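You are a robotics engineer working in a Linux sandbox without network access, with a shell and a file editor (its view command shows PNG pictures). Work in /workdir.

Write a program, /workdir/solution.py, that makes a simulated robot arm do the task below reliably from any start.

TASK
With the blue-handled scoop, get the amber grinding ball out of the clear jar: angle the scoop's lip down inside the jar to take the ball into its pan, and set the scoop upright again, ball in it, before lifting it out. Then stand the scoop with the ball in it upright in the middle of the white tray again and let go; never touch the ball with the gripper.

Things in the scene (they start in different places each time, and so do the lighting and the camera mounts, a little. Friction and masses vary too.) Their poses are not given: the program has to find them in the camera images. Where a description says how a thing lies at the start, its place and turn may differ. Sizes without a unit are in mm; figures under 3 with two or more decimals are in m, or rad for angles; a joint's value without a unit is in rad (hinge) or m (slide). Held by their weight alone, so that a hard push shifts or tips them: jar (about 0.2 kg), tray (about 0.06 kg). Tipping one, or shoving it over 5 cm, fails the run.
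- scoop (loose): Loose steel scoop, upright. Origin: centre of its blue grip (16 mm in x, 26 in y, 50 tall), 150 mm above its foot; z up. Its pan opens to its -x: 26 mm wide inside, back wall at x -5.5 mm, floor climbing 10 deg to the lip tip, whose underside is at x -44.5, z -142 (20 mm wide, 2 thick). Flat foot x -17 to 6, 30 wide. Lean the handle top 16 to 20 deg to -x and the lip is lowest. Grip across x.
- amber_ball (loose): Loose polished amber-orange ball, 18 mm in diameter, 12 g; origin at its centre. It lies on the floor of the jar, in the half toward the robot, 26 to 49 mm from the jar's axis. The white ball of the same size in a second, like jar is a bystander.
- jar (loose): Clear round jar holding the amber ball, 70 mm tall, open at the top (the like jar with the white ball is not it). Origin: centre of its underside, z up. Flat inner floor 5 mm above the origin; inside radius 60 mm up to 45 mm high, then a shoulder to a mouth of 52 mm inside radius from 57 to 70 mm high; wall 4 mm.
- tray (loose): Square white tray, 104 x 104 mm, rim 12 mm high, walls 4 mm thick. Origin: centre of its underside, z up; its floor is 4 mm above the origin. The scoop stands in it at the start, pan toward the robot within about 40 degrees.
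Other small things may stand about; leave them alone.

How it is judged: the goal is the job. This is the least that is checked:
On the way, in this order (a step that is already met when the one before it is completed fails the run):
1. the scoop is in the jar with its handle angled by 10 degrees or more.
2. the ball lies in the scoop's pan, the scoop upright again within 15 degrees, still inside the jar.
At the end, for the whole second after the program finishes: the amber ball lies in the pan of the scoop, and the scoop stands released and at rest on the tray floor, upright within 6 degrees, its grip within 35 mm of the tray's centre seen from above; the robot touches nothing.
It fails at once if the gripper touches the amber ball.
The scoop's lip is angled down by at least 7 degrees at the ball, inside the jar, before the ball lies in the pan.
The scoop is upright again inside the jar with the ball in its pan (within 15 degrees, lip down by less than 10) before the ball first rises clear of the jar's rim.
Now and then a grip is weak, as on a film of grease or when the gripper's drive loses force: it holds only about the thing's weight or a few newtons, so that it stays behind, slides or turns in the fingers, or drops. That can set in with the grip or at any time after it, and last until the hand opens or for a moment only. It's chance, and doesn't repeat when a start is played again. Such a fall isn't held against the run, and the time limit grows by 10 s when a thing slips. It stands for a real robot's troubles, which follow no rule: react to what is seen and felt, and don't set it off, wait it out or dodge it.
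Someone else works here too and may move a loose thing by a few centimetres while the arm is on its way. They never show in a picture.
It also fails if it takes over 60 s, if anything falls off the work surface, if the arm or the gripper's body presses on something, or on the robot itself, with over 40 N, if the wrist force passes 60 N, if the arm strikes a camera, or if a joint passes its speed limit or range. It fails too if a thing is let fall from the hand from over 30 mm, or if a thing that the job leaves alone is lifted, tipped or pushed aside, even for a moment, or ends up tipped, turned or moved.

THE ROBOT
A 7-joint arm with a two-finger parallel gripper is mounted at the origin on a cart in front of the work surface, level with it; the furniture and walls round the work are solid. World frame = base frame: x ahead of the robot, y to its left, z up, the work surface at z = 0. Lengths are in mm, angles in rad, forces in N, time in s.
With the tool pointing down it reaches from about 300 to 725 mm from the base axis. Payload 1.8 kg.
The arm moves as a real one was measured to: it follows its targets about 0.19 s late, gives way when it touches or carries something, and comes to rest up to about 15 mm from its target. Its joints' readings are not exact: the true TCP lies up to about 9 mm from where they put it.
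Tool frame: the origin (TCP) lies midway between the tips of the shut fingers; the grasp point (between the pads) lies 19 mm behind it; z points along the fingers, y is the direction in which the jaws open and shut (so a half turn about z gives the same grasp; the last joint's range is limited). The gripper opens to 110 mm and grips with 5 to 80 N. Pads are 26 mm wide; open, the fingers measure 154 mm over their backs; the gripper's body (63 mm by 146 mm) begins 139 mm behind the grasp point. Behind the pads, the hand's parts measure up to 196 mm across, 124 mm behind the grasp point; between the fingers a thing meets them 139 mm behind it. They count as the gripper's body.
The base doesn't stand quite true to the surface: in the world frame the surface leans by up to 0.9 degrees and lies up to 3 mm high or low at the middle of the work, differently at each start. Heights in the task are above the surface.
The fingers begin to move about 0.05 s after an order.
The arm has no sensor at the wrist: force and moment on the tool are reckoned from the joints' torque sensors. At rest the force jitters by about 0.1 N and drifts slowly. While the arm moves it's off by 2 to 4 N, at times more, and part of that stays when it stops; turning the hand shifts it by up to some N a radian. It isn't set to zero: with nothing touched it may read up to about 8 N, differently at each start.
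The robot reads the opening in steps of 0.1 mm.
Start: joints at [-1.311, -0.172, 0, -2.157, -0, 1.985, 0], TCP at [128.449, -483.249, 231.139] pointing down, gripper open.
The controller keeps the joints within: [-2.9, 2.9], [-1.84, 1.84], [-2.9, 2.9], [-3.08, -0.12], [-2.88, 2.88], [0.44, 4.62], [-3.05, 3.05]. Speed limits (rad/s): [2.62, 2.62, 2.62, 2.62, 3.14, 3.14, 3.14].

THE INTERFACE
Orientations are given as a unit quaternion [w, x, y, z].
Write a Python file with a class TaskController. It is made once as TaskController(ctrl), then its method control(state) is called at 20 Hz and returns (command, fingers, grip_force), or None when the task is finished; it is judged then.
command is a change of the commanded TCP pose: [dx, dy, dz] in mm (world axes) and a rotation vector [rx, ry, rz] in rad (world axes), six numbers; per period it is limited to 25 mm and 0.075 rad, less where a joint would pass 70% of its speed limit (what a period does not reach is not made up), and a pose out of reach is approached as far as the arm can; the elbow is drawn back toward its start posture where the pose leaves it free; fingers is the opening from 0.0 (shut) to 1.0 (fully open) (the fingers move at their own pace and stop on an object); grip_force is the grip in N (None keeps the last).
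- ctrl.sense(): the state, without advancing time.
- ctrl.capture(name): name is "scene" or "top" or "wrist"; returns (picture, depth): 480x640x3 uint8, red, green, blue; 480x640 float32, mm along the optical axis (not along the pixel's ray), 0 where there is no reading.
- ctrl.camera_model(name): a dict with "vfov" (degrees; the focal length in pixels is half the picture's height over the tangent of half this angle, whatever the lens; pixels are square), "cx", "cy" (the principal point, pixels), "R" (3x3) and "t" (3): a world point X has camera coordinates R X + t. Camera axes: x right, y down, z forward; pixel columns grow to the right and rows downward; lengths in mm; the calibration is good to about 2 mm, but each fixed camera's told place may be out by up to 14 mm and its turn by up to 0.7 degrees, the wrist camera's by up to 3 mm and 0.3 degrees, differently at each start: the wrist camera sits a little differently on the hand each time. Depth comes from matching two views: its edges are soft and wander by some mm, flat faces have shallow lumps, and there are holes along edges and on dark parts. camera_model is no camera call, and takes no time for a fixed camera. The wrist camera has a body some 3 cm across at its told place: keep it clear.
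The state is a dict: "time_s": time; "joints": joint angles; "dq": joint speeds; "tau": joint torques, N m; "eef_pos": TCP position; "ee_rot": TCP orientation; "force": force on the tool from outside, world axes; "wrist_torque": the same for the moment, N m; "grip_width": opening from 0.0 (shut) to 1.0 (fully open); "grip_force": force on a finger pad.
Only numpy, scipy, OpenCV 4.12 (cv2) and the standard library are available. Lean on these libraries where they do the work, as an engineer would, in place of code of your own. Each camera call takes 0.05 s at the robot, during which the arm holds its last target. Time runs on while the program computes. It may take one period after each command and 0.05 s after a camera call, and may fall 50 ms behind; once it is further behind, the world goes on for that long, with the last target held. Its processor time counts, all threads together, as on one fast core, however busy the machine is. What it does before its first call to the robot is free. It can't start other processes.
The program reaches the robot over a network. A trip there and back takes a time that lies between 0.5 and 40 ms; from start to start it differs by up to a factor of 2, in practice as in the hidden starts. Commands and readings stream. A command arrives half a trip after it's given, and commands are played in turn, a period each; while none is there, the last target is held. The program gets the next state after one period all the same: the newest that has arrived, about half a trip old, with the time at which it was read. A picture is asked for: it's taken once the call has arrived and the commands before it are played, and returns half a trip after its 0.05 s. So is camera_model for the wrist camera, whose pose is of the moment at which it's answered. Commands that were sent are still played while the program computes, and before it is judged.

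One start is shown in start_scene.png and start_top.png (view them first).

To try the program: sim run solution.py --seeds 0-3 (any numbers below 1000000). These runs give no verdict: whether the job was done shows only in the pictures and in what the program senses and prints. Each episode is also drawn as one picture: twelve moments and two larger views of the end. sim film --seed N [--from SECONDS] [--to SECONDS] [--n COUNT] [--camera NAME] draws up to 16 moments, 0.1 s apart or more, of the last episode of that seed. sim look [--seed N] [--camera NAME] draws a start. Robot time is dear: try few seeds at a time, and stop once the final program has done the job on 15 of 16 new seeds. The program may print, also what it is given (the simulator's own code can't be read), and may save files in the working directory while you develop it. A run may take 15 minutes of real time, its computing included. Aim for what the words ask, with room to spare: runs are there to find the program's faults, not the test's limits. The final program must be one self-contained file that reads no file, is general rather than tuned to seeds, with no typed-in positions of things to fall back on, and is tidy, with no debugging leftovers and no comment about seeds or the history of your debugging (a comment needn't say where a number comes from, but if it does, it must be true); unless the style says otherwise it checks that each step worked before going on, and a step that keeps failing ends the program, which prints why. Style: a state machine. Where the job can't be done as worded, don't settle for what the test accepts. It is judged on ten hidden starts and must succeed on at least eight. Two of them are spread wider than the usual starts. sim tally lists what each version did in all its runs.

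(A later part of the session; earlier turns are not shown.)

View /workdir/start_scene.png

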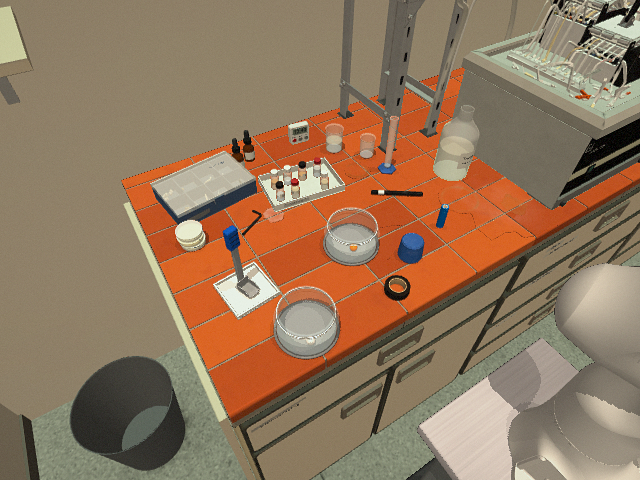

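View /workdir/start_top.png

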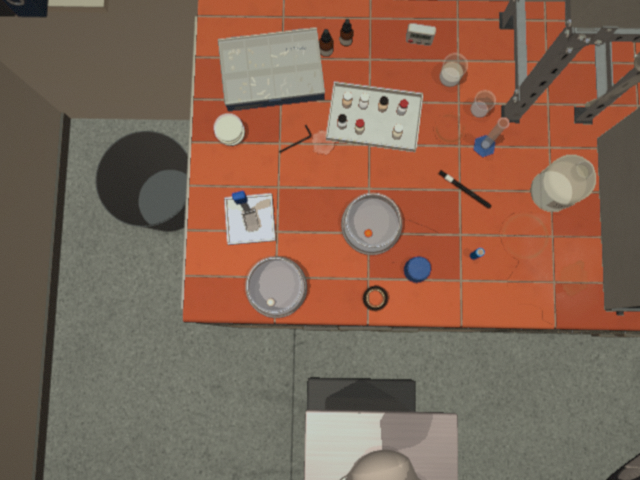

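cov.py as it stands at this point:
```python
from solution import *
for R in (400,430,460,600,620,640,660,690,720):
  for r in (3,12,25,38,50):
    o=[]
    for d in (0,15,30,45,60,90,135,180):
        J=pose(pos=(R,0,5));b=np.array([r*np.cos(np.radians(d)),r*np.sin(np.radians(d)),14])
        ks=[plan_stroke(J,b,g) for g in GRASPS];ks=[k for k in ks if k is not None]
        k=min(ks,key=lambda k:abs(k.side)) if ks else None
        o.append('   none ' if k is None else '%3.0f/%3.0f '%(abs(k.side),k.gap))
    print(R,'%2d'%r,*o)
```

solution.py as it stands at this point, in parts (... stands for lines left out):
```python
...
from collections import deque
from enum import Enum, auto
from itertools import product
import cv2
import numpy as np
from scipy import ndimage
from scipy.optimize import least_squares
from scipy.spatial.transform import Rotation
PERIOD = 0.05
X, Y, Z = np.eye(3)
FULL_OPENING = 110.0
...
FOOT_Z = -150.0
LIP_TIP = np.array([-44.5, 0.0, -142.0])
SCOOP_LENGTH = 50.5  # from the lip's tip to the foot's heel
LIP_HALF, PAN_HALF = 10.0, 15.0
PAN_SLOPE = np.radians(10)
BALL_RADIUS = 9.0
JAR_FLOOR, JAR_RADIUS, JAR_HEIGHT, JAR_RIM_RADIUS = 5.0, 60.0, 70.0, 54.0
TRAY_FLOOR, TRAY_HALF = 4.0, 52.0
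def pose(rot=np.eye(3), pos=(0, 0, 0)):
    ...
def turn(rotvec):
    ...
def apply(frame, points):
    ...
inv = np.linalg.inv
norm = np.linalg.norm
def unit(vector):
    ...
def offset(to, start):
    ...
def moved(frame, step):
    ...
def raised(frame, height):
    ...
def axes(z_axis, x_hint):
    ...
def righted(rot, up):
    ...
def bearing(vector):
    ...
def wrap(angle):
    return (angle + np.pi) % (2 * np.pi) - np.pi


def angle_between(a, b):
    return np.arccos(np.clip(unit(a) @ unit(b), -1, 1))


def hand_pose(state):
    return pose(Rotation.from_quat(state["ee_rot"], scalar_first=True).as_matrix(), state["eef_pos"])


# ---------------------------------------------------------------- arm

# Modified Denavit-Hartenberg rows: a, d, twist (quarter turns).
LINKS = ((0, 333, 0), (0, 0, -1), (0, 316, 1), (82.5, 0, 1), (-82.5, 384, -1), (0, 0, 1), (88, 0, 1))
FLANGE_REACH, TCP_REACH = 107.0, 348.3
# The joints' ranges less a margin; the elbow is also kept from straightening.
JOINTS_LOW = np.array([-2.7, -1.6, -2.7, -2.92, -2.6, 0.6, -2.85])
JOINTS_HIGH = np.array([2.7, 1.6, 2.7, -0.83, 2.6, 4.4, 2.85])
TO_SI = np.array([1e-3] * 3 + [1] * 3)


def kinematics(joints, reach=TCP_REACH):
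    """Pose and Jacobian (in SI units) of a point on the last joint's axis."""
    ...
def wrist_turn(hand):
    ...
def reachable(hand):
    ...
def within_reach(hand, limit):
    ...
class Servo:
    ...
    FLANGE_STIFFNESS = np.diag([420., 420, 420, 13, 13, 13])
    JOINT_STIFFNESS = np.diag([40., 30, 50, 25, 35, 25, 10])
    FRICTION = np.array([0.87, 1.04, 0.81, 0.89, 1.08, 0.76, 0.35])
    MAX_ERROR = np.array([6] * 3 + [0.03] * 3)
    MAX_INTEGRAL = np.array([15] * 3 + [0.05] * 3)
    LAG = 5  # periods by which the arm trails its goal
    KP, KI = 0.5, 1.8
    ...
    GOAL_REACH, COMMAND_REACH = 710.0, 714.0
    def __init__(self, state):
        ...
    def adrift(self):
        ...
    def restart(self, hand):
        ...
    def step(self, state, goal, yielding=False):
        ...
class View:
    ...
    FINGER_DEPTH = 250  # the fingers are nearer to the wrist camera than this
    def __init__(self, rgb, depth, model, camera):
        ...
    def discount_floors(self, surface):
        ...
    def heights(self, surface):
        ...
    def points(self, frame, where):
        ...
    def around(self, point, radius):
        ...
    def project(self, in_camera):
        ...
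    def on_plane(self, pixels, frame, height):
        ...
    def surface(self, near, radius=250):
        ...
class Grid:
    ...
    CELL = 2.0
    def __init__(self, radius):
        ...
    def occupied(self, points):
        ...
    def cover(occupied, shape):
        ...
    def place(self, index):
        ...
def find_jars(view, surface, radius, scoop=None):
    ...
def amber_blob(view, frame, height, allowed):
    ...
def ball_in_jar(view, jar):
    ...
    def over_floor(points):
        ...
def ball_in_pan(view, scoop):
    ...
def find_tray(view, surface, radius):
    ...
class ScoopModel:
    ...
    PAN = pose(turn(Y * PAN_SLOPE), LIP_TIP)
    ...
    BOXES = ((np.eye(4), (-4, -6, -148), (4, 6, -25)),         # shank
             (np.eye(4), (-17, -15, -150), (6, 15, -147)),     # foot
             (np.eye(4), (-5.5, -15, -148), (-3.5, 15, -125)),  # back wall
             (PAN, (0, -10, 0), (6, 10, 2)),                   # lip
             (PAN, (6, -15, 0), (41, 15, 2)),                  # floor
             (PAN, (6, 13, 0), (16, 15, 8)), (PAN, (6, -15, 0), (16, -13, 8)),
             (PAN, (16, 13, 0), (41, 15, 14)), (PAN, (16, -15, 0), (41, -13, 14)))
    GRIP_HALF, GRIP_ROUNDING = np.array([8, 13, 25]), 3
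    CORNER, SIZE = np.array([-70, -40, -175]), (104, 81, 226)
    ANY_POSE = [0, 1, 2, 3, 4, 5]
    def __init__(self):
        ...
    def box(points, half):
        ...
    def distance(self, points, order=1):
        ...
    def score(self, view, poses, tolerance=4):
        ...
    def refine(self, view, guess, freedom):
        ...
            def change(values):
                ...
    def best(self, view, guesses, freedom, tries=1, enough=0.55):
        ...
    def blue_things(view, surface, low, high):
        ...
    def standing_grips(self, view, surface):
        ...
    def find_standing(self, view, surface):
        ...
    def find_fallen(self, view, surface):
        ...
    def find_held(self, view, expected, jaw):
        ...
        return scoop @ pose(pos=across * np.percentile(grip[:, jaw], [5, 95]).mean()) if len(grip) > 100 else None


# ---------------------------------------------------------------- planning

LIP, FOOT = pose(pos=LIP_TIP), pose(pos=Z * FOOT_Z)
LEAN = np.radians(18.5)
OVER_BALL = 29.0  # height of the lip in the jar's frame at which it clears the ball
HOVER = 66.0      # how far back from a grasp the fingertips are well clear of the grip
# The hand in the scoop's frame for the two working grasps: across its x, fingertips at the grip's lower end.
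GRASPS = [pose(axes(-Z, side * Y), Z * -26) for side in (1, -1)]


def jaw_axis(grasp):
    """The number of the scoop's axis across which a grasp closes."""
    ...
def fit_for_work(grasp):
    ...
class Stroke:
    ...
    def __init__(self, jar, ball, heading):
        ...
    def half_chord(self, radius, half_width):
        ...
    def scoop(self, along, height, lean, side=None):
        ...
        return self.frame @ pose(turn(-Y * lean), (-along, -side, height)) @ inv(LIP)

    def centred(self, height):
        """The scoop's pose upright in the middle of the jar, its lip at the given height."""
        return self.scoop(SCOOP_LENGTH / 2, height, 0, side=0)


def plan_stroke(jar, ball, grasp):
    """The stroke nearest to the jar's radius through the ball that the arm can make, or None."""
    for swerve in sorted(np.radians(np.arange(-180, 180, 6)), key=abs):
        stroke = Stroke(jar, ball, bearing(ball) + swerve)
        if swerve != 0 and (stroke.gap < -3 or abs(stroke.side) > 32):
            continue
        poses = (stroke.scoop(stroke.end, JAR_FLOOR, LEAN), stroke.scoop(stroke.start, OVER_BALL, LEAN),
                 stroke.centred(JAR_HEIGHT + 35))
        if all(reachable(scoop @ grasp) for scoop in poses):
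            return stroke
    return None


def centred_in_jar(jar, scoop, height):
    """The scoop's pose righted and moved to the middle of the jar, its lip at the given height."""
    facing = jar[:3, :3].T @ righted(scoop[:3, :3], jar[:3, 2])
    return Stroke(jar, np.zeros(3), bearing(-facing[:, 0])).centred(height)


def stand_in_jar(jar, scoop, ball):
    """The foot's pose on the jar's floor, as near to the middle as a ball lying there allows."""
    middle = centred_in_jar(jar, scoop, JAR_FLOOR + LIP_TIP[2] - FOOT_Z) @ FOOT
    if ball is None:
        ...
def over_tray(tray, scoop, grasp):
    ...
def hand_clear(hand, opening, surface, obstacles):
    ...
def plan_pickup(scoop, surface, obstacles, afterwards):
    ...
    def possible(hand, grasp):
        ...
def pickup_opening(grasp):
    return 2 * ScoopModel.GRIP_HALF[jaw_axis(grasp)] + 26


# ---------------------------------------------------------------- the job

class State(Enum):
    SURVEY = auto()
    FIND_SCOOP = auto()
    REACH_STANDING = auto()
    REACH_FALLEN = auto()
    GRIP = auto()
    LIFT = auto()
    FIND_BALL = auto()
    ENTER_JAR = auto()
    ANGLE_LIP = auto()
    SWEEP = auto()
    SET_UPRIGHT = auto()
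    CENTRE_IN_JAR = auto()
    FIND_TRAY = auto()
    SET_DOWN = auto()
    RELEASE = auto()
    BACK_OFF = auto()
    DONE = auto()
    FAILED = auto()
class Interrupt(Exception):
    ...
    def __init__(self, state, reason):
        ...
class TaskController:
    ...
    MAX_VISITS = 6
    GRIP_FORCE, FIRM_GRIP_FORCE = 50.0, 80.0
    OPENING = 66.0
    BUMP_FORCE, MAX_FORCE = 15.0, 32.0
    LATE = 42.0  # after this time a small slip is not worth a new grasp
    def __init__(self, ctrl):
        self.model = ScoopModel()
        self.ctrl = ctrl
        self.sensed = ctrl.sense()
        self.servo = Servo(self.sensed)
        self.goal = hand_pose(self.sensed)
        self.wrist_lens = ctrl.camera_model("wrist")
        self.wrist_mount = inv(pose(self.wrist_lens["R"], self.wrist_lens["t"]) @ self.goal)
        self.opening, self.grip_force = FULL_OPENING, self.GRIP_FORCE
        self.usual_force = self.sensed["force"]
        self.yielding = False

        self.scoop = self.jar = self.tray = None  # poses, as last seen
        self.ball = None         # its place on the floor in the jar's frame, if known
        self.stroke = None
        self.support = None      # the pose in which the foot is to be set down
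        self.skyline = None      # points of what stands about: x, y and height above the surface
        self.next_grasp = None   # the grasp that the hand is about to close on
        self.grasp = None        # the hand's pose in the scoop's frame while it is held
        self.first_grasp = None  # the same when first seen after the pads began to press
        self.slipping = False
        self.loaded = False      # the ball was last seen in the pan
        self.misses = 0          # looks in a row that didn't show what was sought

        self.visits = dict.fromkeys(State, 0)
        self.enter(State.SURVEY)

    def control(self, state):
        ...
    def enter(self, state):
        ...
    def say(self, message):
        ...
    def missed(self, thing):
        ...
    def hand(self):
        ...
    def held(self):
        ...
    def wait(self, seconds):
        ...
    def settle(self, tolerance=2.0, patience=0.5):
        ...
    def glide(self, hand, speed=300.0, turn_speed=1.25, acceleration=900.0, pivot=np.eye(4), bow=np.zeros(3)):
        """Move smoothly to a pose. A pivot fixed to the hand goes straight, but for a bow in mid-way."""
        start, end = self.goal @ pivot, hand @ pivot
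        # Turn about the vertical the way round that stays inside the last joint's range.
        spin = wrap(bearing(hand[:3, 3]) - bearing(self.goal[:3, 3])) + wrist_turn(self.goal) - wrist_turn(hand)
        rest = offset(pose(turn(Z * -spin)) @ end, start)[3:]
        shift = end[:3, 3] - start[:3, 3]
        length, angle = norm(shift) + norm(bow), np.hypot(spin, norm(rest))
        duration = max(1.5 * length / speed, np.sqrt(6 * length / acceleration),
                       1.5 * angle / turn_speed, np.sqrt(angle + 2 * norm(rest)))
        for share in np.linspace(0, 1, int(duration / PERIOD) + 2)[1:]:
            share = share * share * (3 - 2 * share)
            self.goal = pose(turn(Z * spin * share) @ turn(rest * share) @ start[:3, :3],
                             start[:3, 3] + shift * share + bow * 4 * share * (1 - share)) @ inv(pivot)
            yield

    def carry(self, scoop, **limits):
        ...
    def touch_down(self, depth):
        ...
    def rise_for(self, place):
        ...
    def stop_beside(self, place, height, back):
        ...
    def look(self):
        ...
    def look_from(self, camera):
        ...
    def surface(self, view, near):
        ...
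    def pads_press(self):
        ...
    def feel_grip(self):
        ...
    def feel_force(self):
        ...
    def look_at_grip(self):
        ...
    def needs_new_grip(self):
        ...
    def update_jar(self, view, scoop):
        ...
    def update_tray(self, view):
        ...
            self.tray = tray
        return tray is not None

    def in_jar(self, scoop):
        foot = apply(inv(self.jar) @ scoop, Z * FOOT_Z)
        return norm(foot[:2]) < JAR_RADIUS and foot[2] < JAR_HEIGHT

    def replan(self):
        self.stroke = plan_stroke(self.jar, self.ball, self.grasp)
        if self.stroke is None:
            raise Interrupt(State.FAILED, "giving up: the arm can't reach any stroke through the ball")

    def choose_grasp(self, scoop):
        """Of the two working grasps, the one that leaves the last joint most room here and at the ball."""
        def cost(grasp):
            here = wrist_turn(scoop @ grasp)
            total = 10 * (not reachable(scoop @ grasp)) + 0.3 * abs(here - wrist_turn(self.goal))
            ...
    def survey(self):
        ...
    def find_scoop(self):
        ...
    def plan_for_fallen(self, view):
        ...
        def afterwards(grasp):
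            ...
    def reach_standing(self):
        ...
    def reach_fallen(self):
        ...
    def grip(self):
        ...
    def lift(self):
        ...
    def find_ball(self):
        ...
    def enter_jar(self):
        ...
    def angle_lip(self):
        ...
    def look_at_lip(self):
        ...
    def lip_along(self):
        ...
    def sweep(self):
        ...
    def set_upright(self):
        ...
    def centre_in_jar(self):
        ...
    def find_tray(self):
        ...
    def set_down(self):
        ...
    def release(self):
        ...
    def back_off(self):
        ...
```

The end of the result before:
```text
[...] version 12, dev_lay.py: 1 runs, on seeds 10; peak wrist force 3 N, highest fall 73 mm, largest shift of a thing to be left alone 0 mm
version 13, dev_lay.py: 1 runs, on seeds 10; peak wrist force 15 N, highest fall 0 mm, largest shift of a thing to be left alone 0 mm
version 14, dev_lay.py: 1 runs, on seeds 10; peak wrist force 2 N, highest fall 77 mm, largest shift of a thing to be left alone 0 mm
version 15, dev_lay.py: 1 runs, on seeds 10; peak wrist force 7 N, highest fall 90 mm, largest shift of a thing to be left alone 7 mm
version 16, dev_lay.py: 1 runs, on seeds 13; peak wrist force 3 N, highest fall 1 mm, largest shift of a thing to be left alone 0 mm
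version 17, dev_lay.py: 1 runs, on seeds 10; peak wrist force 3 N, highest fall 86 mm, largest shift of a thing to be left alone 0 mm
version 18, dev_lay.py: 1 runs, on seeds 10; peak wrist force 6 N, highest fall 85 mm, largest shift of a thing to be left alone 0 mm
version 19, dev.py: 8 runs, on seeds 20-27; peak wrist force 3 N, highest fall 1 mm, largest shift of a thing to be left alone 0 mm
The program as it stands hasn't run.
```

```bash
cd /workdir && sed -n '/def find_ball/,$p' solution.py; cat scan.py; head -5 l.txt; OMP_NUM_THREADS=1 python cov.py; sim --help
```

```text
    def find_ball(self):
        """Carry the scoop to the jar, stopping beside its axis, and measure the jar and the ball."""
        if self.ball is not None:
            self.replan()
        height = yield from self.rise_for(self.jar)
        self.look_at_grip()
        if self.slipping and self.support is not None:
            return State.SET_DOWN
        self.support = None
        place = pose(righted(self.held[:3, :3], Z), self.jar[:3, 3]) if self.stroke is None else self.stroke.frame
        yield from self.stop_beside(place, height, back=55 + 20 * self.misses)
        view = self.look_at_grip()
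        for jar in find_jars(view, self.surface(view, self.jar), 110):
            ball = ball_in_jar(view, jar)
            if ball is not None:
                self.jar, self.ball, self.misses = jar, ball, 0
                self.replan()
                return State.ENTER_JAR
        self.ball = None
        return self.missed("a jar with the amber ball")

    def enter_jar(self):
        """Lower the upright scoop through the middle of the jar's mouth."""
        yield from self.carry(self.stroke.centred(JAR_HEIGHT + 32))
        yield from self.settle(3, patience=0.2)
        before, ball = self.jar, self.ball
        view = self.look_at_grip()
        if not self.update_jar(view, self.held) or norm(self.jar[:2, 3] - before[:2, 3]) > 12:
            self.say("the jar is not where it was")
            return State.FIND_BALL
        self.ball = ball  # from here the pan hides part of the ball
        self.replan()
        yield from self.carry(self.stroke.centred(OVER_BALL + 10), speed=120)
        return State.CENTRE_IN_JAR if self.needs_new_grip() else State.ANGLE_LIP

    def angle_lip(self):
        """Lean the scoop, aim at the ball once more, and bring the lip down on the floor behind it."""
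        for _ in range(3):
            aim = self.stroke.scoop(self.stroke.start, OVER_BALL, LEAN)
            yield from self.carry(aim, speed=80, turn_speed=0.45 + angle_between(aim[:3, 1], self.held[:3, 1]) / 3)
            yield from self.settle(patience=0.3)
            view = self.look_at_grip()
            self.update_jar(view, self.held)
            if self.needs_new_grip() or self.ball is None:
                return State.CENTRE_IN_JAR
            self.replan()
            change = offset(self.stroke.scoop(self.stroke.start, OVER_BALL, LEAN) @ LIP, aim @ LIP)
            if norm(change[:3]) < 8 and norm(change[3:]) < 0.3:
                break
        yield from self.carry(self.stroke.scoop(self.stroke.start, JAR_FLOOR + 4, LEAN), speed=40)
        if not (yield from self.touch_down(9)):
            self.say("the lip didn't feel the floor")
        return State.SWEEP

    def look_at_lip(self):
        """Measure everything again in mid-stroke. Returns how far the ball is ahead of the lip and aside of it."""
        view = self.look_at_grip()
        self.update_jar(view, self.held)
        if self.ball is None:
            return np.inf, np.inf
        self.stroke = Stroke(self.jar, self.ball, self.stroke.heading)
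        ahead, aside, _ = LIP_TIP - apply(inv(self.held) @ self.jar, self.ball)
        return ahead, abs(aside)

    def lip_along(self):
        return -apply(inv(self.stroke.frame) @ self.held, LIP_TIP)[0]

    def sweep(self):
        """Run the lip along the floor until the ball, stopped by the wall, has mounted it."""
        self.yielding = True
        touched = apply(inv(self.jar) @ self.held, LIP_TIP)[2]
        yield from self.carry(self.stroke.scoop(self.stroke.pinch - 6, touched, LEAN), speed=35)
        yield from self.settle(patience=0.1)
        ahead, aside = self.look_at_lip()
        for _ in range(3):
            if aside > 12 or ahead > 30:
                break
            # The wall's curve will roll the ball a little toward the jar's middle line.
            side = self.stroke.side - np.clip(0.3 * self.stroke.side, -3, 3)
            end = max(self.stroke.end, self.lip_along() + min(ahead + 8, 5))
            yield from self.carry(self.stroke.scoop(end, JAR_FLOOR, LEAN, side), speed=28)
            yield from self.settle(1.0, patience=0.2)
            ahead, aside = self.look_at_lip()
            if ahead < -5 and aside < 8:
                return State.SET_UPRIGHT
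            if self.slipping:
                break
        self.say("the ball isn't on the lip")
        return State.CENTRE_IN_JAR

    def set_upright(self):
        """Turn the scoop upright about its lip, which stays at the wall, so that the ball rolls in."""
        lip = apply(inv(self.stroke.frame) @ self.held, LIP_TIP)
        yield from self.carry(self.stroke.scoop(-lip[0] - 1.5, JAR_FLOOR + 15, 0, -lip[1]), turn_speed=0.22)
        yield from self.wait(0.15)
        self.loaded = True
        return State.CENTRE_IN_JAR

    def centre_in_jar(self):
        """Bring the scoop upright to the middle of the jar, and see whether the ball is in its pan."""
        yield from self.carry(centred_in_jar(self.jar, self.held, OVER_BALL + 8), speed=80, turn_speed=0.5)
        yield from self.settle(3, patience=0.2)
        view = self.look_at_grip()
        ball = self.ball
        self.update_jar(view, self.held)
        self.loaded = ball_in_pan(view, self.held)
        if self.loaded:
            self.ball = None
        if self.needs_new_grip():
            if self.ball is None and not self.loaded:
                self.ball = ball
            self.support = stand_in_jar(self.jar, self.held, self.ball)
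            yield from self.carry(raised(self.support, OVER_BALL - 5) @ inv(FOOT), speed=80)
            return State.SET_DOWN
        self.support = None
        if self.loaded:
            return State.FIND_TRAY
        if self.ball is None:
            return State.FIND_BALL
        self.replan()
        return State.ANGLE_LIP

    # ------------------------------------------------------------ states: putting the scoop back

    def find_tray(self):
        """Lift the scoop clear, carry it to the tray and measure the tray."""
        from_jar = self.in_jar(self.held)
        height = yield from self.rise_for(self.tray)
        self.look_at_grip()
        if self.slipping and from_jar:
            return State.CENTRE_IN_JAR
        place = over_tray(self.tray, self.held, self.grasp)
        yield from self.stop_beside(place, height, back=20 + 20 * self.misses)
        view = self.look_at_grip()
        self.loaded = ball_in_pan(view, self.held)
        # A tilted hand can't see what lies below it; then the tray as last seen has to do.
        if not self.update_tray(view) and fit_for_work(self.grasp):
            return self.missed("the tray")
        self.misses = 0
        # The foot stands a little behind the middle, so that the lip too is well inside the rim.
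        self.support = pose(place[:3, :3], self.tray[:3, 3]) @ pose(pos=(10, 0, TRAY_FLOOR))
        if not self.loaded and not self.needs_new_grip():
            return State.FIND_BALL
        yield from self.carry(raised(self.support, JAR_HEIGHT + 10) @ inv(FOOT))
        return State.SET_DOWN

    def set_down(self):
        """Stand the scoop upright on its support."""
        yield from self.carry(raised(self.support, 9) @ inv(FOOT), speed=140)
        yield from self.settle(patience=0.1)
        surface = self.surface(self.look_at_grip(), self.support)
        # It may be the jar's floor, the tray's or the bare surface: the touch decides.
        self.support = pose(righted(self.support[:3, :3], surface[:3, 2]), apply(surface, Z * JAR_FLOOR))
        yield from self.carry(raised(self.support, 3) @ inv(FOOT), speed=60)
        felt = yield from self.touch_down(12)
        self.yielding = True
        yield from self.wait(0.2)
        if not felt:
            surface = self.surface(self.look_at_grip(), self.support)
            if apply(inv(surface) @ self.held, Z * FOOT_Z)[2] > JAR_FLOOR + 3:
                self.say("the foot isn't down yet")
                return State.SET_DOWN
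        self.scoop, self.grasp = self.held, None
        return State.RELEASE

    def release(self):
        """Open the hand and draw it back clear of the grip."""
        self.opening = self.OPENING
        yield from self.wait(0.35)
        yield from self.glide(self.goal @ pose(pos=Z * -HOVER))
        yield from self.glide(raised(self.goal, np.clip(205 - self.goal[2, 3], 0, 150)))
        return State.FIND_SCOOP

    def back_off(self):
        """Take the load off after a bump, and begin the step again with a new look."""
        self.goal = self.hand
        yield from self.wait(0.2)
        yield from self.glide(raised(self.goal, 15))
        if self.grasp is None:
            return State.RELEASE
        yield from self.settle()
        self.look_at_grip()
        if self.in_jar(self.held):
            return State.CENTRE_IN_JAR
        return State.FIND_TRAY if self.loaded or self.needs_new_grip() else State.FIND_BALL
import cv2,numpy as np
out=[]
for l in open('l.txt'):
    s,f=l.split();im=cv2.imread(f);h=cv2.cvtColor(im,cv2.COLOR_BGR2HSV)
    org=((h[...,0]<20)&(h[...,1]>120)).astype(np.uint8)
    n,lab,st,c=cv2.connectedComponentsWithStats(cv2.morphologyEx(org,cv2.MORPH_CLOSE,np.ones((3,3),np.uint8)))
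    big=1+st[1:,4].argmax();T=lab==big
    yb=np.median([np.nonzero(T[:,u])[0].max() for u in range(230,420,5) if T[:,u].any()]);xl=np.median([np.nonzero(T[v])[0].min() for v in range(170,300,5) if T[v].any()])
    dt=cv2.distanceTransform((~T).astype(np.uint8),cv2.DIST_L2,5)
    best=None
    for i in range(1,n):
        if 20<st[i,4]<110 and 170<c[i,0]<470 and 140<c[i,1]<yb:
            u,v=c[i].astype(int);w=dt[v-24:v+25,u-24:u+25].copy()
            if w.max()>25 and w.max()<36:
                k=np.argwhere(w>w.max()-1).mean(0);best=(u-24+k[1],v-24+k[0],c[i])
    if best is None:print(s,'?');continue
    u,v,b=best;P=np.array([345+(yb-v)*2.08,440-(u-xl)*2.08]);d=np.array([v-b[1],u-b[0]])*2.08
    out.append((int(s),np.hypot(*P),np.hypot(*d),np.degrees((np.arctan2(d[1],d[0])-np.arctan2(P[1],P[0])+np.pi)%(2*np.pi)-np.pi),*P))
o=np.array(out);np.set_printoptions(precision=0,suppress=True)
print(np.percentile(o[:,1],[0,5,25,50,75,95,100]),np.percentile(o[:,2],[0,5,25,50,75,95,100]),np.histogram(abs(o[:,3]),[0,45,90,135,180])[0])
print(o[((o[:,1]>600)&(abs(o[:,3])<55))|(o[:,2]<10)|((o[:,1]<480)&(abs(o[:,3])>140))|(o[:,1]>700)|(o[:,2]>46)])
100 /workdir/pics/look_20.png
101 /workdir/pics/look_21.png
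102 /workdir/pics/look_22.png
103 /workdir/pics/look_23.png
104 /workdir/pics/look_24.png
400  3   0/ -1    0/ -1    0/ -1    0/ -1    0/ -1    0/ -1    0/ -1    2/ -3 
400 12   0/  6    0/  6    0/  6    0/  6    0/  6    0/  6    0/  6    9/  1 
400 25   0/  6    0/  6    0/  6    0/  6    0/  6    0/  6    0/  6   20/  1 
400 38   0/ 17    0/ 17    0/ 17    0/ 17    0/ 17    0/ 17    0/ 17   31/ -2 
400 50   0/ 29    0/ 29    0/ 29    0/ 29    0/ 29    0/ 29    0/ 29     none 
430  3   0/ -1    0/ -1    0/ -1    0/ -1    0/ -1    0/ -1    0/ -1    2/ -2 
430 12   0/  6    0/  6    0/  6    0/  6    0/  6    0/  6    0/  6    7/  3 
430 25   0/  6    0/  6    0/  6    0/  6    0/  6    0/  6    0/  6   17/  6 
430 38   0/ 17    0/ 17    0/ 17    0/ 17    0/ 17    0/ 17    0/ 17   25/  6 
430 50   0/ 29    0/ 29    0/ 29    0/ 29    0/ 29    0/ 29    0/ 29     none 
460  3   0/ -1    0/ -1    0/ -1    0/ -1    0/ -1    0/ -1    0/ -1    1/ -1 
460 12   0/  6    0/  6    0/  6    0/  6    0/  6    0/  6    0/  6    5/  5 
460 25   0/  6    0/  6    0/  6    0/  6    0/  6    0/  6    0/  6   10/  6 
460 38   0/ 17    0/ 17    0/ 17    0/ 17    0/ 17    0/ 17    0/ 17   15/  7 
460 50   0/ 29    0/ 29    0/ 29    0/ 29    0/ 29    0/ 29    0/ 29   20/ 15 
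600  3   0/ -1    0/ -1    0/ -1    0/ -1    0/ -1    0/ -1    0/ -1    0/ -1 
600 12   0/  6    0/  6    0/  6    0/  6    0/  6    0/  6    0/  6    0/  6 
600 25   0/  6    0/  6    0/  6    0/  6    0/  6    0/  6    0/  6    0/  6 
600 38   0/ 17    0/ 17    0/ 17    0/ 17    0/ 17    0/ 17    0/ 17    0/ 17 
600 50   0/ 29    0/ 29    0/ 29    0/ 29    0/ 29    0/ 29    0/ 29    0/ 29 
620  3   1/ -2    0/ -1    0/ -1    0/ -1    0/ -1    0/ -1    0/ -1    0/ -1 
620 12   5/  5    1/  6    0/  6    0/  6    0/  6    0/  6    0/  6    0/  6 
620 25  10/  6    3/  6    0/  6    0/  6    0/  6    0/  6    0/  6    0/  6 
620 38  15/  7    4/ 16    0/ 17    0/ 17    0/ 17    0/ 17    0/ 17    0/ 17 
620 50  20/ 15    5/ 27    0/ 29    0/ 29    0/ 29    0/ 29    0/ 29    0/ 29 
640  3   2/ -2    1/ -2    1/ -1    0/ -1    0/ -1    0/ -1    0/ -1    0/ -1 
640 12   8/  2    5/  5    2/  6    0/  6    0/  6    0/  6    0/  6    0/  6 
640 25  17/  6   13/  6    5/  6    0/  6    0/  6    0/  6    0/  6    0/  6 
640 38  25/  6   19/  6    8/ 13    0/ 17    0/ 17    0/ 17    0/ 17    0/ 17 
640 50    none   25/  8   10/ 24    0/ 29    0/ 29    0/ 29    0/ 29    0/ 29 
660  3   2/ -3    2/ -2    1/ -2    0/ -1    0/ -1    0/ -1    0/ -1    0/ -1 
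660 12  10/ -1    7/  3    5/  5    1/  6    0/  6    0/  6    0/  6    0/  6 
660 25  20/  1   17/  6   10/  6    3/  6    0/  6    0/  6    0/  6    0/  6 
660 38  31/ -2   25/  6   15/  7    4/ 16    0/ 17    0/ 17    0/ 17    0/ 17 
660 50    none     none   20/ 15    5/ 27    0/ 29    0/ 29    0/ 29    0/ 29 
690  3    none    2/ -3    2/ -2    1/ -1    0/ -1    0/ -1    0/ -1    0/ -1 
690 12    none   10/ -1    7/  3    5/  5    1/  6    0/  6    0/  6    0/  6 
690 25    none   20/  1   17/  6   10/  6    3/  6    0/  6    0/  6    0/  6 
690 38    none     none   25/  6   15/  7    4/ 16    0/ 17    0/ 17    0/ 17 
690 50    none     none     none   20/ 15    5/ 27    0/ 29    0/ 29    0/ 29 
720  3    none     none    2/ -3    1/ -2    1/ -1    0/ -1    0/ -1    0/ -1 
720 12    none     none    9/  1    7/  3    4/  6    0/  6    0/  6    0/  6 
720 25    none     none   20/  1   15/  6    8/  6    0/  6    0/  6    0/  6 
720 38    none     none   31/ -2   22/  6   12/ 11    0/ 17    0/ 17    0/ 17 
720 50    none     none     none     none   20/ 15    0/ 29    0/ 29    0/ 29 
usage: sim [-h] {run,look,film,tally} ...

positional arguments:
  {run,look,film,tally}

options:
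  -h, --help            show this help message and exit
```

```bash
cd /workdir && export OMP_NUM_THREADS=1 && cp solution.py old/solution_v19.py && cat > e1.py <<'EOF'
from ed import Ed
r=Ed()
r("-2.7, -2.92, -2.6","-2.7, -2.98, -2.6")
r('''def plan_stroke(jar, ball, grasp):
    """The stroke nearest to the jar's radius through the ball that the arm can make, or None."""
    for swerve in sorted(np.radians(np.arange(-180, 180, 6)), key=abs):
        stroke = Stroke(jar, ball, bearing(ball) + swerve)
        if swerve != 0 and (stroke.gap < -3 or abs(stroke.side) > 32):
            continue
        poses = (stroke.scoop(stroke.end, JAR_FLOOR, LEAN), stroke.scoop(stroke.start, OVER_BALL, LEAN),
                 stroke.centred(JAR_HEIGHT + 35))
        if all(reachable(scoop @ grasp) for scoop in poses):
            return stroke
    return None


def centred_in_jar(jar, scoop, height):
    """The scoop's pose righted and moved to the middle of the jar, its lip at the given height."""
    facing = jar[:3, :3].T @ righted(scoop[:3, :3], jar[:3, 2])
    return Stroke(jar, np.zeros(3), bearing(-facing[:, 0])).centred(height)
''','''    def in_reach(self, grasp):
        poses = (self.scoop(self.end, JAR_FLOOR, LEAN), self.scoop(self.start, OVER_BALL, LEAN),
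                 self.centred(JAR_HEIGHT + 35))
        return all(reachable(scoop @ grasp) for scoop in poses)


class Herding:
    """A swing of the upright scoop about the jar's axis, in which its side rolls the ball round.

    It serves a ball that lies where no stroke can take it: in the very middle, or beyond the arm's reach.
    """

    BESIDE = PAN_HALF + BALL_RADIUS  # from the scoop's middle line to a ball that touches its side
    HEIGHT = JAR_FLOOR + 11          # of the lip; the foot just clears the floor

    def __init__(self, jar, ball, heading, way, angle):
        self.jar, self.heading, self.swing = jar, heading, way * angle
        along, aside = turn(Z * -heading)[:2] @ ball
        self.side = aside - way * (self.BESIDE + 5)
        self.fits = -31 < way * self.side < 2 and -4 < along < self.stroke(0).end - 10
        # The ball rolls outward along the side until it meets the wall.
        along = min(along + self.BESIDE * angle, np.sqrt((JAR_RADIUS - BALL_RADIUS) ** 2 - self.BESIDE ** 2))
        self.outcome = turn(Z * (heading + self.swing)) @ (along, way * self.BESIDE, 0)

    def stroke(self, share):
        """The line on which the scoop lies after a share of the swing."""
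        heading = self.heading + self.swing * share
        return Stroke(self.jar, turn(Z * heading)[:, 1] * self.side * (1 - share), heading)

    def scoop(self, share, height=HEIGHT):
        stroke = self.stroke(share)
        return stroke.scoop(stroke.end - 3, height, 0)

    def in_reach(self, grasp):
        hands = [self.scoop(share, OVER_FOOT) @ grasp for share in (0, 0.5, 1)]
        unwound = abs(wrist_turn(hands[2]) - wrist_turn(hands[0])) < np.pi
        return unwound and all(map(reachable, hands + [self.stroke(0).centred(JAR_HEIGHT + 35) @ grasp]))


def heading_in_jar(jar, scoop):
    """The bearing, in the jar's frame, in which the righted scoop's pan points."""
    return bearing(-jar[:3, :3].T @ righted(scoop[:3, :3], jar[:3, 2])[:, 0])


def plan_stroke(jar, ball, scoop, grasp, slack):
    """A stroke near the jar's radius through the ball that the arm can make, or None."""
    present = heading_in_jar(jar, scoop)
    strokes = [Stroke(jar, ball, bearing(ball) + swerve) for swerve in np.radians(np.arange(-60, 61, 5))]
    strokes = [stroke for stroke in strokes if stroke.gap > 2 - slack and abs(stroke.side) < 10 + slack]
    strokes.sort(key=lambda stroke: abs(stroke.side) + 6 * abs(wrap(stroke.heading - present)))
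    return next((stroke for stroke in strokes if stroke.in_reach(grasp)), None)


def plan_herding(jar, ball, scoop, grasp):
    """The herding with the least turning that leaves the ball well within a stroke's reach, or None."""
    step = np.radians(15)
    headings = step * np.arange(24)
    in_reach = [Stroke(jar, np.zeros(3), heading).in_reach(grasp) for heading in headings]
    well_in_reach = ndimage.minimum_filter1d(in_reach, 3, mode="wrap")
    present = heading_in_jar(jar, scoop)
    options = []
    for heading, way in product(headings, (1, -1)):
        if Herding(jar, ball, heading, way, 0).fits:
            plans = (Herding(jar, ball, heading, way, angle) for angle in headings[:11])
            options += [plan for plan in plans if well_in_reach[round(bearing(plan.outcome) / step)]][:1]
    options.sort(key=lambda plan: 3 * abs(plan.swing) + abs(wrap(plan.heading - present)))
    return next((plan for plan in options if plan.in_reach(grasp)), None)


def centred_in_jar(jar, scoop, height):
    """The scoop's pose righted and moved to the middle of the jar, its lip at the given height."""
    return Stroke(jar, np.zeros(3), heading_in_jar(jar, scoop)).centred(height)
''')
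r('''        return self.scoop(SCOOP_LENGTH / 2, height, 0, side=0)


''','''        return self.scoop(SCOOP_LENGTH / 2, height, 0, side=0)

''')
r('''OVER_BALL = 29.0  # height of the lip in the jar's frame at which it clears the ball
''','''OVER_BALL = 29.0  # height of the lip in the jar's frame at which the leaning scoop clears the ball
OVER_FOOT = 37.0  # the same for the upright scoop, whose foot is lowest
''')
r("    ANGLE_LIP = auto()\n","    HERD_BALL = auto()\n    ANGLE_LIP = auto()\n")
r("        self.stroke = None\n","        self.stroke = None\n        self.herding = None      # set while the ball has to be moved before a stroke can take it\n")
r('''    def replan(self):
        self.stroke = plan_stroke(self.jar, self.ball, self.grasp)
        if self.stroke is None:
            raise Interrupt(State.FAILED, "giving up: the arm can't reach any stroke through the ball")
''','''    def replan(self, slack=0.0):
        """Plan how to get at the ball. Returns the state that does it."""
        self.stroke, self.herding = plan_stroke(self.jar, self.ball, self.held, self.grasp, slack), None
        if self.stroke is not None:
            return State.ANGLE_LIP
        self.herding = plan_herding(self.jar, self.ball, self.held, self.grasp)
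        if self.herding is None:
            raise Interrupt(State.FAILED, "giving up: the ball is out of the arm's reach")
        self.stroke = self.herding.stroke(0)
        return State.HERD_BALL
''')
r('''        self.replan()
        yield from self.carry(self.stroke.centred(OVER_BALL + 10), speed=120)
        return State.CENTRE_IN_JAR if self.needs_new_grip() else State.ANGLE_LIP
''','''        planned = self.replan()
        yield from self.carry(self.stroke.centred(OVER_FOOT + 2), speed=120)
        return State.CENTRE_IN_JAR if self.needs_new_grip() else planned

    def herd_ball(self):
        """Lower the upright scoop beside the ball and roll the ball round to where a stroke can take it."""
        plan = self.herding
        yield from self.carry(plan.scoop(0, OVER_FOOT), speed=80, turn_speed=0.9)
        yield from self.settle(patience=0.3)
        view = self.look_at_grip()
        before = self.jar
        self.update_jar(view, self.held)
        if self.needs_new_grip() or norm(self.jar[:2, 3] - before[:2, 3]) > 10:
            return State.CENTRE_IN_JAR
        plan.jar = self.jar
        yield from self.carry(plan.scoop(0), speed=50)
        self.yielding = True
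        duration = (abs(plan.side) + 45 * abs(plan.swing)) / 35
        for share in eased(duration):
            self.goal = plan.scoop(share) @ self.grasp
            yield
        yield from self.wait(0.2)
        self.yielding, self.ball = False, plan.outcome
        yield from self.carry(plan.scoop(1, OVER_FOOT), speed=80)
        return State.CENTRE_IN_JAR
''')
r('''            if self.needs_new_grip() or self.ball is None:
                return State.CENTRE_IN_JAR
            self.replan()
''','''            if self.needs_new_grip() or self.ball is None or self.replan(slack=3) != State.ANGLE_LIP:
                return State.CENTRE_IN_JAR
''')
r("centred_in_jar(self.jar, self.held, OVER_BALL + 8)","centred_in_jar(self.jar, self.held, OVER_FOOT)")
r('''        if self.ball is None:
            return State.FIND_BALL
        self.replan()
        return State.ANGLE_LIP
''','''        return State.FIND_BALL if self.ball is None else self.replan()
''')
r('''        for share in np.linspace(0, 1, int(duration / PERIOD) + 2)[1:]:
            share = share * share * (3 - 2 * share)
''','''        for share in eased(duration):
''')
r('''def hand_pose(state):''','''def eased(duration):
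    """The share of a move that is done after each of its periods; it starts and stops smoothly."""
    shares = np.linspace(0, 1, int(duration / PERIOD) + 2)[1:]
    return shares * shares * (3 - 2 * shares)


def hand_pose(state):''')
EOF
python e1.py; cat ed.py; cat > cov.py <<'EOF'
from solution import *
import time
tm=0
for R in (400,430,460,600,640,660,690,720,735):
  for r in (2,12,25,38,50):
    o=[]
    for d in (0,15,30,45,60,90,135,180):
        J=pose(pos=(R,0,5));b=np.array([r*np.cos(np.radians(d)),r*np.sin(np.radians(d)),14]);c=''
        for g in GRASPS:
            S=pose(pos=(500,0,200))
            k=plan_stroke(J,b,S,g,0)
            if k is not None:c+='s%-3.0f'%abs(k.side);continue
            t=time.time();h=plan_herding(J,b,S,g);tm=max(tm,time.time()-t)
            c+='NONE' if h is None else 'h%-3.0f'%abs(np.degrees(h.swing))
        o.append(c+'|')
    print(R,'%2d'%r,*o)
print(tm)
EOF
python cov.py
```

```text
class Ed:
    def __init__(s,f='solution.py'): s.f=f; s.s=open(f).read()
    def __call__(s,a,b):
        assert s.s.count(a)==1,(s.s.count(a),a); s.s=s.s.replace(a,b); open(s.f,'w').write(s.s)
400  2 h0  h0  | h0  h0  | h0  h0  | h0  h0  | h0  h0  | h0  h0  | h0  h0  | h0  h0  |
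400 12 s0  s0  | s0  s0  | s0  s0  | s0  s0  | s0  s0  | s0  s4  | s0  s1  | s8  s8  |
400 25 s0  s0  | s0  s0  | s0  s0  | s0  s0  | s0  s0  | s0  s9  | s0  s2  | h30 h30 |
400 38 s0  s0  | s0  s0  | s0  s0  | s0  s0  | s0  s0  | s0  NONE| s0  s3  | h45 h45 |
400 50 s0  s0  | s0  s0  | s0  s0  | s0  s0  | s0  s0  | s0  NONE| s0  s4  | h60 h60 |
430  2 h0  h0  | h0  h0  | h0  h0  | h0  h0  | h0  h0  | h0  h0  | h0  h0  | h0  h0  |
430 12 s0  s0  | s0  s0  | s0  s0  | s0  s0  | s0  s0  | s0  s4  | s0  s1  | s5  s5  |
430 25 s0  s0  | s0  s0  | s0  s0  | s0  s0  | s0  s0  | s0  s9  | s0  s2  | h0  h0  |
430 38 s0  s0  | s0  s0  | s0  s0  | s0  s0  | s0  s0  | s0  NONE| s0  s3  | h30 h30 |
430 50 s0  s0  | s0  s0  | s0  s0  | s0  s0  | s0  s0  | s0  NONE| s0  s4  | h45 h45 |
460  2 h0  h0  | h0  h0  | h0  h0  | h0  h0  | h0  h0  | h0  h0  | h0  h0  | h0  h0  |
460 12 s0  s0  | s0  s0  | s0  s0  | s0  s0  | s0  s0  | s0  s4  | s0  s1  | s0  s0  |
460 25 s0  s0  | s0  s0  | s0  s0  | s0  s0  | s0  s0  | s0  s9  | s0  s2  | s0  s0  |
460 38 s0  s0  | s0  s0  | s0  s0  | s0  s0  | s0  s0  | s0  NONE| s0  s3  | s0  s0  |
460 50 s0  s0  | s0  s0  | s0  s0  | s0  s0  | s0  s0  | s0  NONE| s0  s4  | s0  s0  |
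600  2 h0  h0  | h0  h0  | h0  h0  | h0  h0  | h0  h0  | h0  h0  | h0  h0  | h0  h0  |
600 12 s0  s0  | s0  s0  | s0  s0  | s0  s0  | s0  s0  | s0  s4  | s0  s0  | s0  s0  |
600 25 s0  s0  | s0  s0  | s0  s0  | s0  s0  | s0  s0  | s0  s9  | s0  s0  | s0  s0  |
600 38 s0  s0  | s0  s0  | s0  s0  | s0  s0  | s0  s0  | s0  NONE| s0  s0  | s0  s0  |
600 50 s0  s0  | s0  s0  | s0  s0  | s0  s0  | s0  s0  | s0  NONE| s0  s0  | s0  s0  |
640  2 h0  h0  | h0  h0  | h0  h0  | h0  h0  | h0  h0  | h0  h0  | h0  h0  | h0  h0  |
640 12 s8  s8  | s5  s5  | s2  s2  | s0  s0  | s0  s0  | s0  s4  | s0  s0  | s0  s0  |
640 25 h30 h30 | h0  h45 | s4  s4  | s0  s0  | s0  s0  | s0  s9  | s0  s0  | s0  s0  |
640 38 h45 h45 | h30 h60 | s7  s7  | s0  s0  | s0  s0  | s0  NONE| s0  s0  | s0  s0  |
640 50 h60 h60 | h45 h75 | s9  s9  | s0  s0  | s0  s0  | s0  NONE| s0  s0  | s0  s0  |
660  2 h0  h0  | h0  h0  | h0  h0  | h0  h0  | h0  h0  | h0  h0  | h0  h0  | h0  h0  |
660 12 h15 h15 | s8  s8  | s4  s4  | s1  s1  | s0  s0  | s0  s4  | s0  s0  | s0  s0  |
660 25 h45 h45 | h30 h60 | h0  h75 | s2  s2  | s0  s0  | s0  s9  | s0  s0  | s0  s0  |
660 38 h60 h60 | h45 h75 | h30 h90 | s3  s3  | s0  s0  | s0  NONE| s0  s0  | s0  s0  |
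660 50 h75 h75 | h60 h90 | h45 h105| s4  s4  | s0  s0  | s0  NONE| s0  s0  | s0  s0  |
690  2 h0  h0  | h0  h0  | h0  h0  | h0  h0  | h0  h0  | h0  h0  | h0  h0  | h0  h0  |
690 12 h45 h45 | h15 h75 | s7  s7  | s4  s4  | s1  s1  | s0  s4  | s0  s0  | s0  s0  |
690 25 h60 h60 | h45 h75 | h30 h90 | s9  s9  | s2  s2  | s0  s9  | s0  s0  | s0  s0  |
690 38 h75 h75 | h60 h90 | h45 h105| h30 h120| s3  s3  | s0  NONE| s0  s0  | s0  s0  |
690 50 h90 h90 | h75 h105| h60 h120| h45 NONE| s4  s4  | s0  NONE| s0  s0  | s0  s0  |
720  2 h0  h0  | h0  h0  | h0  h0  | h0  h0  | h0  h0  | h0  h0  | h0  h0  | h0  h0  |
720 12 h45 h45 | h15 h75 | h0  h90 | s7  h105| s4  h120| s0  s8  | s0  s0  | s0  s0  |
720 25 h60 h60 | h45 h75 | h30 h90 | h0  h105| s9  h120| s0  NONE| s0  s0  | s0  s0  |
720 38 h75 h75 | h60 h90 | h45 h105| h30 h120| h15 NONE| s0  NONE| s0  s0  | s0  s0  |
720 50 h90 h90 | h75 h105| h60 h120| h45 NONE| h30 NONE| s0  NONE| s0  s0  | s0  s0  |
735  2 h0  h0  | h0  h0  | h0  h0  | h0  h0  | h0  h0  | h0  h0  | h0  h0  | h0  h0  |
735 12 h75 h75 | h45 h90 | h15 h105| s8  h120| s5  h135| s0  s8  | s0  s0  | s3  s3  |
735 25 h75 h75 | h60 h90 | h45 h105| h30 h120| h0  h135| s0  NONE| s0  s0  | s6  s6  |
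735 38 h90 h90 | h75 h105| h60 h120| h45 h135| h30 NONE| s0  NONE| s0  s0  | s10 s10 |
735 50 h105h105| h90 h120| h75 h135| h60 NONE| h45 NONE| s0  NONE| s0  s0  | h30 h30 |
0.11705708503723145
```

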